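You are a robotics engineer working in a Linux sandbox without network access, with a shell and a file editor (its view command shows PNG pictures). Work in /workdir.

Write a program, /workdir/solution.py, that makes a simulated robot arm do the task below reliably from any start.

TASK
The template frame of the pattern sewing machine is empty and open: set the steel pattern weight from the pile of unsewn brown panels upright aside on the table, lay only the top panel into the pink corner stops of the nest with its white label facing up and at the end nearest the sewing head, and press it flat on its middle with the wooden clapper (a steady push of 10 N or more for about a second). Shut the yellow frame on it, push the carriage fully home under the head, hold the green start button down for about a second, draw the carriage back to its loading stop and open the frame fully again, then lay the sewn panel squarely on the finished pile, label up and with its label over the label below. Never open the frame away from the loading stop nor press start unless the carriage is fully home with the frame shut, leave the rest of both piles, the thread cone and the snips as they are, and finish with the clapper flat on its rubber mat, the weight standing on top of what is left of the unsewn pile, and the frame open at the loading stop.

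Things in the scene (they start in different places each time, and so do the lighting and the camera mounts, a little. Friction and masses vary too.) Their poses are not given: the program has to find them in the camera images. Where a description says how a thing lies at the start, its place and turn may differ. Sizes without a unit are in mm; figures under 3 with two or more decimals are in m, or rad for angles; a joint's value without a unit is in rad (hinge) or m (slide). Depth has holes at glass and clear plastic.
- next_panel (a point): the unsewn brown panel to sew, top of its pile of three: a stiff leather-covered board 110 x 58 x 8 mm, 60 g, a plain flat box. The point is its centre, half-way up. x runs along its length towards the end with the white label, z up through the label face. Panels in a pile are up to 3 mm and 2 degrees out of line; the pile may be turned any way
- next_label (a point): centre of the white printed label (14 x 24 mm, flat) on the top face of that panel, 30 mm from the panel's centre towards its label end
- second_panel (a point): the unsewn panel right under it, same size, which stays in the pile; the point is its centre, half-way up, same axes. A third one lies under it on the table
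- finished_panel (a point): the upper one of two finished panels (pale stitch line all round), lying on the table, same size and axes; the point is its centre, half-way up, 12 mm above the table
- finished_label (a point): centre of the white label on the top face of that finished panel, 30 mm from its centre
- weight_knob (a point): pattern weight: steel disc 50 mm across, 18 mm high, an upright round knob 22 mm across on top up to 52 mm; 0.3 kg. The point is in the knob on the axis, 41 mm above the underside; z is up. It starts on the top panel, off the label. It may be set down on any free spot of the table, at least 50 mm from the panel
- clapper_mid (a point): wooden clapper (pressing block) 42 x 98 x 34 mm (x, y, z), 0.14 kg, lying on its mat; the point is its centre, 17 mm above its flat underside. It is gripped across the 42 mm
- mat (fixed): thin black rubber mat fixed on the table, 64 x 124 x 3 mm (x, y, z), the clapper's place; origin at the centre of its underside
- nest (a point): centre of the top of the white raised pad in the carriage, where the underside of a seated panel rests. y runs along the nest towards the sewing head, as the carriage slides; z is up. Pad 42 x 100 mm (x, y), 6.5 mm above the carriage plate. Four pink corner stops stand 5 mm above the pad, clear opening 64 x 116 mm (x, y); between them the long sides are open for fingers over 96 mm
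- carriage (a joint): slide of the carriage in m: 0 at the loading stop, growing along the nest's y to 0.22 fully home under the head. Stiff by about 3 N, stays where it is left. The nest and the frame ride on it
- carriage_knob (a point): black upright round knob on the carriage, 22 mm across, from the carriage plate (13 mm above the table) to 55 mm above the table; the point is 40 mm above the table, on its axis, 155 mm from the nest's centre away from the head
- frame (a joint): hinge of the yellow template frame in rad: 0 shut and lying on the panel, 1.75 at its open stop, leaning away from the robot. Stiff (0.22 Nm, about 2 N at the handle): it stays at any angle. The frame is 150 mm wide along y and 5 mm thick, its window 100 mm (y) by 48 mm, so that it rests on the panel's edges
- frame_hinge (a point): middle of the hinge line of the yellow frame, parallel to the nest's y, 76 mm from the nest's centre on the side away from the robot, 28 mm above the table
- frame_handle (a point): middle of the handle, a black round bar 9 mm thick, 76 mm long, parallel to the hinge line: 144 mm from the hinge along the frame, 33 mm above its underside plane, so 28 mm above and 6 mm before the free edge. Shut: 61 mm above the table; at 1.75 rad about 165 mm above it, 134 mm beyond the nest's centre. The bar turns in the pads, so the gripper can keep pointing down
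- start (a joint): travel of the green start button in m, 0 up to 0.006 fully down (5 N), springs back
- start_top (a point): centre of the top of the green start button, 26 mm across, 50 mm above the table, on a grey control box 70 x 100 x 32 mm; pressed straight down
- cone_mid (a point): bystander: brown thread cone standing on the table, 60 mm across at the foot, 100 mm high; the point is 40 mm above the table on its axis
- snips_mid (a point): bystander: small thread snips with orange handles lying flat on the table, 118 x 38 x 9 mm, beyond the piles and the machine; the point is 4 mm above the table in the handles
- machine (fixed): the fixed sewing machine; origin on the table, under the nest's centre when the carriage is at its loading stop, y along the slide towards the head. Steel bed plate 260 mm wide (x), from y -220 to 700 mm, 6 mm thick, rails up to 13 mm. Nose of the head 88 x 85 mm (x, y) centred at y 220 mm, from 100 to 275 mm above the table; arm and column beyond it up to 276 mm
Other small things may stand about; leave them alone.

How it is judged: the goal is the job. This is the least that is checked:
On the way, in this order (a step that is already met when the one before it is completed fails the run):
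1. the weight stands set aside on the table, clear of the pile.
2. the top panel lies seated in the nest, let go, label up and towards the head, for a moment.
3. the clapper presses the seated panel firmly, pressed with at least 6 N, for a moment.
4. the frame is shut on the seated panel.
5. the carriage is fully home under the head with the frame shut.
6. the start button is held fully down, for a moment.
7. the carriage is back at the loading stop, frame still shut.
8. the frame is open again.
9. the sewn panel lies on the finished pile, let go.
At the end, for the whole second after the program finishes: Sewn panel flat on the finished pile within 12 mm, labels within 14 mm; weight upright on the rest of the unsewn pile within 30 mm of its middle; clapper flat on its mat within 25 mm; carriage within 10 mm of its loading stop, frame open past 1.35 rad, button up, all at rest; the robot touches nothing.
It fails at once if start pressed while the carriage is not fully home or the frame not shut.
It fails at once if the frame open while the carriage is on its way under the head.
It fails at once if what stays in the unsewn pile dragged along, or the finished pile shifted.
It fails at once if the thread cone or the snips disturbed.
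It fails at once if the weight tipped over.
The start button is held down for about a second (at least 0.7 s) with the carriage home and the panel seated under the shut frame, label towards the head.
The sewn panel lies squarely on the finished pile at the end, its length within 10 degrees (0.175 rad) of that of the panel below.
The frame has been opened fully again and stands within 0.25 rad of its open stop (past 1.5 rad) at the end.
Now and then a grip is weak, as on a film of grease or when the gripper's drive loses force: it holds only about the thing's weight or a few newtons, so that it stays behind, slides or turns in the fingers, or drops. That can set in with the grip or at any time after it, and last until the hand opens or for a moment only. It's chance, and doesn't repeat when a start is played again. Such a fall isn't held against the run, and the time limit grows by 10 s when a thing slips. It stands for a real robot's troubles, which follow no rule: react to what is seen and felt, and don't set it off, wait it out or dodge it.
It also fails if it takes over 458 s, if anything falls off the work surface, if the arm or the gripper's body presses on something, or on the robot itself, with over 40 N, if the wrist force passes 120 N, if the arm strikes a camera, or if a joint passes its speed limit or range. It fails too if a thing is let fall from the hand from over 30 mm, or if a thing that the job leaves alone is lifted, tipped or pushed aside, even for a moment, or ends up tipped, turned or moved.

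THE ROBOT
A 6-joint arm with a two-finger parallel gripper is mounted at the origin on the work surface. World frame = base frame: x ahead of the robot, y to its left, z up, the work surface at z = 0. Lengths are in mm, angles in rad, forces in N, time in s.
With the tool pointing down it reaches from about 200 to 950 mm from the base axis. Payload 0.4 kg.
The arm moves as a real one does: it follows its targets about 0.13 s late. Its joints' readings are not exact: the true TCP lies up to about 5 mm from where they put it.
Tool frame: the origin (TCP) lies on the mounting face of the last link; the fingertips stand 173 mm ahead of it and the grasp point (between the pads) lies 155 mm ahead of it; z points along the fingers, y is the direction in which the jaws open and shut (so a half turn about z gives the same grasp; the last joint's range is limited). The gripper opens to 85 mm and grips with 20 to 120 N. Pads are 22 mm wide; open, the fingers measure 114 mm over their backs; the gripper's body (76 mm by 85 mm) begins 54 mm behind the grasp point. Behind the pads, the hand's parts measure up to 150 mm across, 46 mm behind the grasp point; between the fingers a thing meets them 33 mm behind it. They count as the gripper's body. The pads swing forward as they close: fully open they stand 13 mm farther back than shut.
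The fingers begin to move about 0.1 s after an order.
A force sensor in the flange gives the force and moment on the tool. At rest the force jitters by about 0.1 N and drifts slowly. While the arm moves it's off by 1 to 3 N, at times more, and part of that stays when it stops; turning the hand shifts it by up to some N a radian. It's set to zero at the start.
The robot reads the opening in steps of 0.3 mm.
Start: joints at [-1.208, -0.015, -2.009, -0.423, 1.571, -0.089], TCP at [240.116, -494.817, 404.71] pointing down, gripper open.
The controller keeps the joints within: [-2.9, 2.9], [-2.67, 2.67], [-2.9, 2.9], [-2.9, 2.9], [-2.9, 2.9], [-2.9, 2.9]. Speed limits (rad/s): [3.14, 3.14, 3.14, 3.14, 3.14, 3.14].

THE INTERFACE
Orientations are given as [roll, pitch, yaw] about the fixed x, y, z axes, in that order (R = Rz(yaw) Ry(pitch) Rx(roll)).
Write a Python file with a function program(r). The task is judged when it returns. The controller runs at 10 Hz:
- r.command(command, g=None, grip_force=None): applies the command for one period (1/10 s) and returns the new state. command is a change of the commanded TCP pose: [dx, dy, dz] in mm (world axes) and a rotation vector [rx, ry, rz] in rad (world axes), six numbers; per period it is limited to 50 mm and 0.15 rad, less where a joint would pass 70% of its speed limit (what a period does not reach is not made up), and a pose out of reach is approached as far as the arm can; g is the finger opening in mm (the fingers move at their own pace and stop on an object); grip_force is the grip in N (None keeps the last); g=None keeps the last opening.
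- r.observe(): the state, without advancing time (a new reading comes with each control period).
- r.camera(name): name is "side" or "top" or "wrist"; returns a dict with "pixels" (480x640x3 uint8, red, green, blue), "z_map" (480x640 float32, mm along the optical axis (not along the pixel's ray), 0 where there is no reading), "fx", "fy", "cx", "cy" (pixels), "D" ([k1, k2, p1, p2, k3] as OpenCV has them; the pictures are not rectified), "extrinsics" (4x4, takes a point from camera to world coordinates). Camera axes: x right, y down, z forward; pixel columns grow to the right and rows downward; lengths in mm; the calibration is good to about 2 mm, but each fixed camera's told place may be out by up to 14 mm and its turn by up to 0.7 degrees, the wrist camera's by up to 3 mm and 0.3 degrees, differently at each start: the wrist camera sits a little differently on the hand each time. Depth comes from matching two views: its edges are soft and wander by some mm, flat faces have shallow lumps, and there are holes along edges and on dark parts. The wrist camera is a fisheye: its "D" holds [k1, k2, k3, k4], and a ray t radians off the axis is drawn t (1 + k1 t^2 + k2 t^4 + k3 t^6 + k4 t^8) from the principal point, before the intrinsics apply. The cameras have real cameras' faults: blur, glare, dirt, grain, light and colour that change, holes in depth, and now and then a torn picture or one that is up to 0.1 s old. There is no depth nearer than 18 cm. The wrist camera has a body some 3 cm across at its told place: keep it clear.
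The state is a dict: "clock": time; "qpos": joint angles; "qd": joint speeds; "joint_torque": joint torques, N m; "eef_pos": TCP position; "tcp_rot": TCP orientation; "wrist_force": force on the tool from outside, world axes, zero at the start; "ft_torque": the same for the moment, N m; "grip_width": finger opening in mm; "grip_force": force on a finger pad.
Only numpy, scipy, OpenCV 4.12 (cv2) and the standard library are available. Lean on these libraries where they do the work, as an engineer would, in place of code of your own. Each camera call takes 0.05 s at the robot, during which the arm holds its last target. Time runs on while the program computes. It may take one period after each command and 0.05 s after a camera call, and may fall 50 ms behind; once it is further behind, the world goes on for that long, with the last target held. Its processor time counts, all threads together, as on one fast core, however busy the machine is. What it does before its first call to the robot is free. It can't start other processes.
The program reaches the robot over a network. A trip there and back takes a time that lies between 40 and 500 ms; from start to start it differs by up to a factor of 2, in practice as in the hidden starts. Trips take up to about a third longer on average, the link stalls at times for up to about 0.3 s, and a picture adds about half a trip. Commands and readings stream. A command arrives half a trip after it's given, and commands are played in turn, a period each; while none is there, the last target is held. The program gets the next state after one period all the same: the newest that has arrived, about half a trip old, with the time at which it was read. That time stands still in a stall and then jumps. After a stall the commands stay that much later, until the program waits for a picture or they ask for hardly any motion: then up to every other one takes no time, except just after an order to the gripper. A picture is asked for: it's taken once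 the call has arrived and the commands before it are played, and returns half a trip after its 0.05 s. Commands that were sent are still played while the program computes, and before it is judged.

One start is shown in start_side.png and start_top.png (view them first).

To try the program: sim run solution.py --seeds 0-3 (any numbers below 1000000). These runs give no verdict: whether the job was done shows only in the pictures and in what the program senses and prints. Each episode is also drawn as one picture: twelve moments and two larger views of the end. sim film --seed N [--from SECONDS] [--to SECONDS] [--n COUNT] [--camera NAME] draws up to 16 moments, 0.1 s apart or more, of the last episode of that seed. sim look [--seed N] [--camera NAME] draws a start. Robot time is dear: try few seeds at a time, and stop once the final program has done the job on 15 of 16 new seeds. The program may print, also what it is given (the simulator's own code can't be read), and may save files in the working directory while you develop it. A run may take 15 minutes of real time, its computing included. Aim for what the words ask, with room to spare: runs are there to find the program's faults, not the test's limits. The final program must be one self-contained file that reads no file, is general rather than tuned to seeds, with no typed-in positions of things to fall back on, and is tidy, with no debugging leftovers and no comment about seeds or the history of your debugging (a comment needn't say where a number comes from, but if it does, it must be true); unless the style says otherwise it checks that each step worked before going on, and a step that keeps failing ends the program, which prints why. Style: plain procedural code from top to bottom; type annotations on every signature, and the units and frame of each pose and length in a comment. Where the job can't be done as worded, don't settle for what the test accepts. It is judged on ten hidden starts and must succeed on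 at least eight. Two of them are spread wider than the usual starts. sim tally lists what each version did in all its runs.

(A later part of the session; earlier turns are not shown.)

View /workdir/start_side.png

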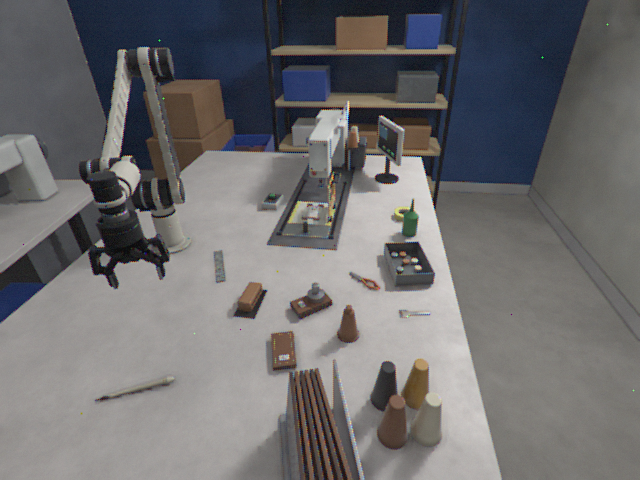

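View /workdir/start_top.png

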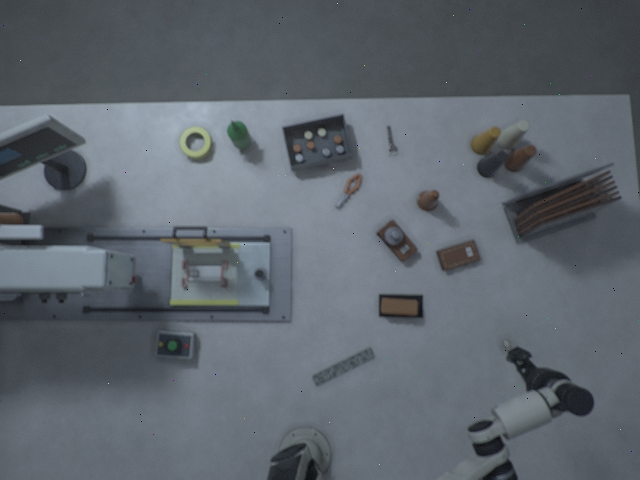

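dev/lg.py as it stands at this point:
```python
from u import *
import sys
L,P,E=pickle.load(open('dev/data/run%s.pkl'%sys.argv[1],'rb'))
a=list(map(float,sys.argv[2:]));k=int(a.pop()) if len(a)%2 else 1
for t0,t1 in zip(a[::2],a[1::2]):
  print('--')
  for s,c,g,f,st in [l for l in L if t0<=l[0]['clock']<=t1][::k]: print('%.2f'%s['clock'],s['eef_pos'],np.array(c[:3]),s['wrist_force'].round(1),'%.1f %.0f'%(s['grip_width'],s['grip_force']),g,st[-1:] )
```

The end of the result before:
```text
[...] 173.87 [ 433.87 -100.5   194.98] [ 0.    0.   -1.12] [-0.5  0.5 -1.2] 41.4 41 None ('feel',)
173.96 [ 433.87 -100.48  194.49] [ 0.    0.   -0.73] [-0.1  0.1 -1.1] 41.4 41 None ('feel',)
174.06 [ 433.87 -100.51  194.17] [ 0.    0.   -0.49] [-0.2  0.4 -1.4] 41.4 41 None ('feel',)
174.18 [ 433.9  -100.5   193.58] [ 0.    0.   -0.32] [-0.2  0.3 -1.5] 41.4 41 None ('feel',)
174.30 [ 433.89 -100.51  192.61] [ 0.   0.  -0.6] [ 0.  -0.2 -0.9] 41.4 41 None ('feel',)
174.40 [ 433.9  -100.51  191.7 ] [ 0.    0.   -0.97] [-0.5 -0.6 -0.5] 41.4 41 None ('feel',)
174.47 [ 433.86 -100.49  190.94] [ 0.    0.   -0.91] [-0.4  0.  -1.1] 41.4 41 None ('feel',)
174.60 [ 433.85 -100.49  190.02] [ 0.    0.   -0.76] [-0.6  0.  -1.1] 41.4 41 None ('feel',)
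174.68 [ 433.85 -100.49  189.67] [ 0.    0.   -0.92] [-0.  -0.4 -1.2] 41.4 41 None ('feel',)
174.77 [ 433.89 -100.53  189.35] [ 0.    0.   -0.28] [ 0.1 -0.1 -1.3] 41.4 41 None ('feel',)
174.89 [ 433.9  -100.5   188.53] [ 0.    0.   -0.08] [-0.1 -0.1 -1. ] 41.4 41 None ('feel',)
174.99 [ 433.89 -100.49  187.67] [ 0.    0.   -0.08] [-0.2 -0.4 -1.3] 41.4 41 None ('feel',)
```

```bash
cd /workdir && python3 dev/lg.py 202 124.9 127.2 137 139 1;  python3 dev/lg.py 200 160 164.5 1 | cut -c1-110
```

```text
--
124.96 [527.81 218.12 207.55] [ 0.    0.   -0.04] [-1.6 -0.1 11. ] 41.4 42 None ('press_panel',)
125.04 [527.82 218.15 207.54] [ 0.    0.   -0.04] [-1.1 -0.5 11.3] 41.4 42 None ('press_panel',)
125.16 [527.83 218.13 207.53] [ 0.    0.   -0.03] [-1.6 -0.5 11.2] 41.4 42 None ('press_panel',)
125.26 [527.83 218.12 207.54] [ 0.    0.   -0.03] [-1.8 -0.4 11.3] 41.4 42 None ('press_panel',)
125.36 [527.84 218.14 207.55] [ 0.    0.   -0.03] [-1.8 -0.5 11.7] 41.4 42 None ('press_panel',)
125.46 [527.84 218.12 207.55] [ 0.    0.   -0.03] [-1.9 -0.8 11.6] 41.4 42 None ('press_panel',)
125.57 [527.83 218.16 207.54] [ 0.    0.   -0.03] [-1.7 -0.7 11.9] 41.4 42 None ('press_panel',)
125.67 [527.87 218.12 207.55] [0.   0.   1.18] [-1.8 -0.3 11.7] 41.4 42 None ('press_panel',)
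125.77 [527.86 218.15 207.54] [0.   0.   3.36] [-1.4 -0.5 12.2] 41.4 42 None ('press_panel',)
125.85 [527.87 218.15 207.55] [0.   0.   5.03] [-1.8 -0.7 12.3] 41.4 42 None ('press_panel',)
125.96 [527.89 218.13 207.55] [0.   0.   5.93] [-2.  -0.9 12.1] 41.4 42 None ('press_panel',)
126.06 [527.87 218.14 207.55] [0.   0.   5.93] [-1.4 -0.6 12.6] 41.4 42 None ('press_panel',)
126.16 [527.88 218.17 207.55] [0.   0.   5.03] [-1.5 -0.9 12.4] 41.4 42 None ('press_panel',)
126.25 [527.74 218.11 207.58] [0.   0.   3.36] [ 1.4 -0.   6.3] 41.4 42 None ('press_panel',)
126.32 [527.26 218.01 207.71] [0.   0.   1.18] [ 1.2 -0.2 -0.3] 41.4 41 None ('press_panel',)
126.42 [526.68 217.85 210.18] [0. 0. 0.] [ 1.2  0.2 -1.3] 41.4 41 None ('press_panel',)
126.56 [525.84 217.58 217.98] [0. 0. 0.] [ 1.   0.6 -1.9] 41.4 41 None ('press_panel',)
126.58 [525.75 217.58 219.5 ] [0. 0. 0.] [ 0.3  0.5 -2.2] 41.4 41 None ('press_panel',)
126.68 [526.14 217.69 226.06] [0. 0. 0.] [ 0.3 -0.3 -1.4] 41.4 41 None ('press_panel',)
126.87 [526.85 217.91 233.91] [0. 0. 0.] [ 0.8  0.7 -2. ] 41.4 41 None ('press_panel',)
126.93 [526.94 217.94 234.88] [0. 0. 0.] [ 0.7  0.2 -1.9] 41.4 41 None ('press_panel',)
127.03 [526.98 217.98 235.29] [0. 0. 0.] [ 1.   0.3 -1.9] 41.4 41 None ('press_panel',)
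127.16 [527.04 217.98 235.36] [0.   0.   2.75] [ 1.   0.8 -2. ] 41.4 41 None ('carry',)
--
137.03 [ 399.16 -203.5   184.85] [ 0.    0.   -0.28] [ 0.5  0.1 -1.4] 41.4 41 None ('feel',)
137.17 [ 399.17 -203.5   184.7 ] [ 0.    0.   -0.08] [ 0.2  0.3 -1.7] 41.4 41 None ('feel',)
137.23 [ 399.18 -203.5   184.55] [ 0.    0.   -0.15] [ 0.3  0.2 -1.2] 41.4 41 None ('feel',)
137.33 [ 399.2  -203.5   184.24] [ 0.    0.   -0.14] [-0.   0.5 -1.9] 41.4 41 None ('feel',)
137.44 [ 399.18 -203.51  183.82] [ 0.    0.   -0.32] [ 0.2  0.  -1.2] 41.4 41 None ('feel',)
137.55 [ 399.12 -203.49  183.38] [ 0.    0.   -0.38] [ 0.4  0.1 -1.7] 41.4 41 None ('feel',)
137.65 [ 399.13 -203.44  183.28] [ 0.    0.   -0.38] [-1.7  1.3  2.4] 41.4 41 None ('feel',)
137.72 [ 399.11 -203.39  183.28] [ 0.    0.   -0.21] [-2.6  2.3  3.8] 41.4 41 None ('feel',)
137.82 [ 399.11 -203.35  183.27] [-0.  -0.   1.3] [-4.4  2.7  7.2] 41.4 42 None ('feel',)
137.93 [ 399.06 -203.25  183.24] [0. 0. 0.] [-6.5  3.8 10.2] 41.4 42 57 ('put_down',)
138.06 [ 399.03 -203.1   183.21] [0. 0. 0.] [-10.7   5.8  16.1] 41.4 43 None ('put_down',)
138.11 [ 398.99 -203.06  183.2 ] [0. 0. 0.] [-12.    6.8  18.9] 41.4 43 None ('put_down',)
138.21 [ 398.94 -202.89  183.16] [0. 0. 0.] [-14.5   8.2  23.2] 41.4 44 None ('put_down',)
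138.34 [ 398.91 -202.83  183.13] [0. 0. 0.] [-14.9   8.1  24.1] 41.4 44 None ('put_down',)
138.38 [ 398.9  -202.85  183.19] [0. 0. 0.] [-13.6   7.5  21.5] 41.4 43 None ('put_down',)
138.50 [ 398.89 -203.05  182.85] [0. 0. 0.] [-0.1 -0.1  0.8] 52.1 0 None ('put_down',)
138.65 [ 398.71 -203.24  182.49] [0. 0. 0.] [ 1.1  0.4 -0.3] 56.9 0 None ('put_down',)
138.76 [ 398.68 -203.19  182.35] [0.   0.   4.08] [ 0.6  0.2 -0.2] 56.9 0 None ('put_down',)
138.86 [ 398.65 -203.18  182.27] [ 0.    0.   11.62] [0.4 0.  0.1] 56.9 0 None ('put_down',)
138.97 [ 398.66 -203.18  182.22] [ 0.    0.   17.39] [ 0.4  0.3 -0.3] 56.9 0 None ('put_down',)
--
160.00 [526.21 266.8  207.83] [ 0.    0.   -0.38] [ 0.  -0.3 -1.3] 41.4 41 None ('feel',)
160.08 [526.23 266.82 207.8 ] [ 0.    0.   -0.38] [-0.2 -0.3 -0.6] 41.4 41 None ('feel',)
160.19 [526.23 266.9  207.77] [ 0.    0.   -0.38] [-0.3  0.1 -0.5] 41.4 41 None ('feel',)
160.29 [526.2  266.96 207.73] [ 0.    0.   -0.08] [ 0.1 -0.  -0.2] 41.4 41 None ('feel',)
160.36 [526.22 266.98 207.69] [ 0.    0.   -0.08] [-0.2  0.   0.6] 41.4 41 None ('feel',)
160.48 [526.33 267.   207.59] [ 0.    0.   -0.08] [-0.8  0.   2.1] 41.4 41 None ('feel',)
160.57 [526.37 267.05 207.52] [ 0.    0.   -0.08] [-1.   0.5  3.5] 41.4 41 None ('feel',)
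160.65 [526.42 267.01 207.39] [-0.   -0.    1.31] [-1.8 -0.6  5.1] 41.4 42 None ('feel',)
160.78 [526.46 267.02 207.4 ] [ 0.    0.   -0.57] [-2.  -0.4  6.2] 41.4 42 None ('press_panel',)
160.88 [526.49 267.02 207.43] [ 0.    0.   -0.57] [-1.9 -1.   7.1] 41.4 42 None ('press_panel',)
161.00 [526.5  267.04 207.39] [0. 0. 0.] [-1.9 -0.9  7. ] 41.4 42 None ('press_panel',)
161.10 [526.51 267.04 207.41] [0. 0. 0.] [-2.  -0.7  7.2] 41.4 42 None ('press_panel',)
161.19 [526.52 267.04 207.4 ] [0. 0. 0.] [-2.1 -0.7  7.2] 41.4 42 None ('press_panel',)
161.29 [526.53 267.01 207.4 ] [0. 0. 0.] [-1.9 -1.1  7.5] 41.4 42 None ('press_panel',)
161.38 [526.52 267.04 207.36] [0. 0. 0.] [-1.9 -0.7  7.4] 41.4 42 None ('press_panel',)
161.48 [526.53 267.03 207.41] [ 0.    0.   -0.08] [-2.2 -0.9  7.4] 41.4 42 None ('press_panel',)
161.60 [526.51 267.02 207.41] [ 0.    0.   -0.08] [-1.8 -0.8  7.2] 41.4 42 None ('press_panel',)
161.69 [526.52 267.04 207.41] [ 0.    0.   -0.08] [-2.2 -0.9  7.1] 41.4 42 None ('press_panel',)
161.78 [526.53 267.02 207.4 ] [ 0.    0.   -0.08] [-1.8 -0.6  7.1] 41.4 42 None ('press_panel',)
161.86 [526.51 267.04 207.42] [ 0.    0.   -0.08] [-2.  -0.9  7.6] 41.4 42 None ('press_panel',)
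161.91 [526.52 267.04 207.42] [ 0.    0.   -0.07] [-2.2 -1.   7.3] 41.4 42 None ('press_panel',)
161.99 [526.48 267.06 207.38] [ 0.    0.   -0.08] [-1.7 -0.5  7.3] 41.4 42 None ('press_panel',)
162.16 [526.51 267.03 207.41] [ 0.    0.   -0.08] [-1.8 -0.8  7.2] 41.4 42 None ('press_panel',)
162.24 [526.53 267.05 207.36] [ 0.    0.   -0.08] [-1.9 -1.6  7.4] 41.4 42 None ('press_panel',)
162.38 [526.55 267.05 207.41] [ 0.    0.   -0.08] [-1.7 -0.9  8.2] 41.4 42 None ('press_panel',)
162.48 [526.57 267.05 207.38] [ 0.    0.   -0.07] [-2.1 -0.9  8.7] 41.4 42 None ('press_panel',)
162.58 [526.58 267.1  207.39] [ 0.    0.   -0.06] [-2.1 -1.   8.7] 41.4 42 None ('press_panel',)
162.65 [526.6  267.08 207.39] [ 0.    0.   -0.06] [-2.  -1.2  8.7] 41.4 42 None ('press_panel',)
162.79 [526.6  267.09 207.4 ] [ 0.    0.   -0.06] [-2.5 -1.   9. ] 41.4 42 None ('press_panel',)
162.90 [526.64 267.08 207.43] [ 0.    0.   -0.06] [-2.1 -1.   9.5] 41.4 42 None ('press_panel',)
162.98 [526.65 267.09 207.41] [ 0.    0.   -0.05] [-2.6 -0.9  9.8] 41.4 42 None ('press_panel',)
163.06 [526.66 267.07 207.41] [ 0.    0.   -0.05] [-2.7 -0.7  9.8] 41.4 42 None ('press_panel',)
163.18 [526.66 267.09 207.38] [ 0.    0.   -0.05] [-3.1 -1.5 10.1] 41.4 42 None ('press_panel',)
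163.29 [526.68 267.09 207.39] [ 0.    0.   -0.05] [-2.5 -0.8 10.1] 41.4 42 None ('press_panel',)
163.38 [526.69 267.07 207.4 ] [ 0.    0.   -0.05] [-2.7 -1.5 10.6] 41.4 42 None ('press_panel',)
163.47 [526.67 267.12 207.38] [ 0.    0.   -0.04] [-2.9 -1.3 11. ] 41.4 42 None ('press_panel',)
163.59 [526.69 267.13 207.39] [ 0.    0.   -0.04] [-3.  -1.6 10.6] 41.4 42 None ('press_panel',)
163.69 [526.73 267.1  207.38] [ 0.    0.   -0.04] [-2.7 -1.2 10.9] 41.4 42 None ('press_panel',)
163.79 [526.74 267.11 207.4 ] [ 0.    0.   -0.04] [-1.9 -0.9 10.8] 41.4 42 None ('press_panel',)
163.88 [526.74 267.12 207.41] [ 0.    0.   -0.04] [-2.7 -1.  11.4] 41.4 42 None ('press_panel',)
163.93 [526.74 267.12 207.42] [ 0.    0.   -0.03] [-2.5 -1.  11.2] 41.4 42 None ('press_panel',)
164.03 [526.74 267.14 207.42] [ 0.    0.   -0.04] [-2.8 -1.2 11.5] 41.4 42 None ('press_panel',)
164.19 [526.74 267.16 207.39] [ 0.    0.   -0.03] [-2.8 -1.2 11.7] 41.4 42 None ('press_panel',)
164.28 [526.75 267.17 207.44] [ 0.    0.   -0.03] [-2.9 -1.1 11.6] 41.4 42 None ('press_panel',)
164.37 [526.79 267.14 207.41] [ 0.    0.   -0.03] [-2.8 -1.1 12.4] 41.4 42 None ('press_panel',)
164.48 [526.77 267.16 207.38] [0.   0.   1.18] [-2.6 -0.8 12. ] 41.4 42 None ('press_panel',)
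```

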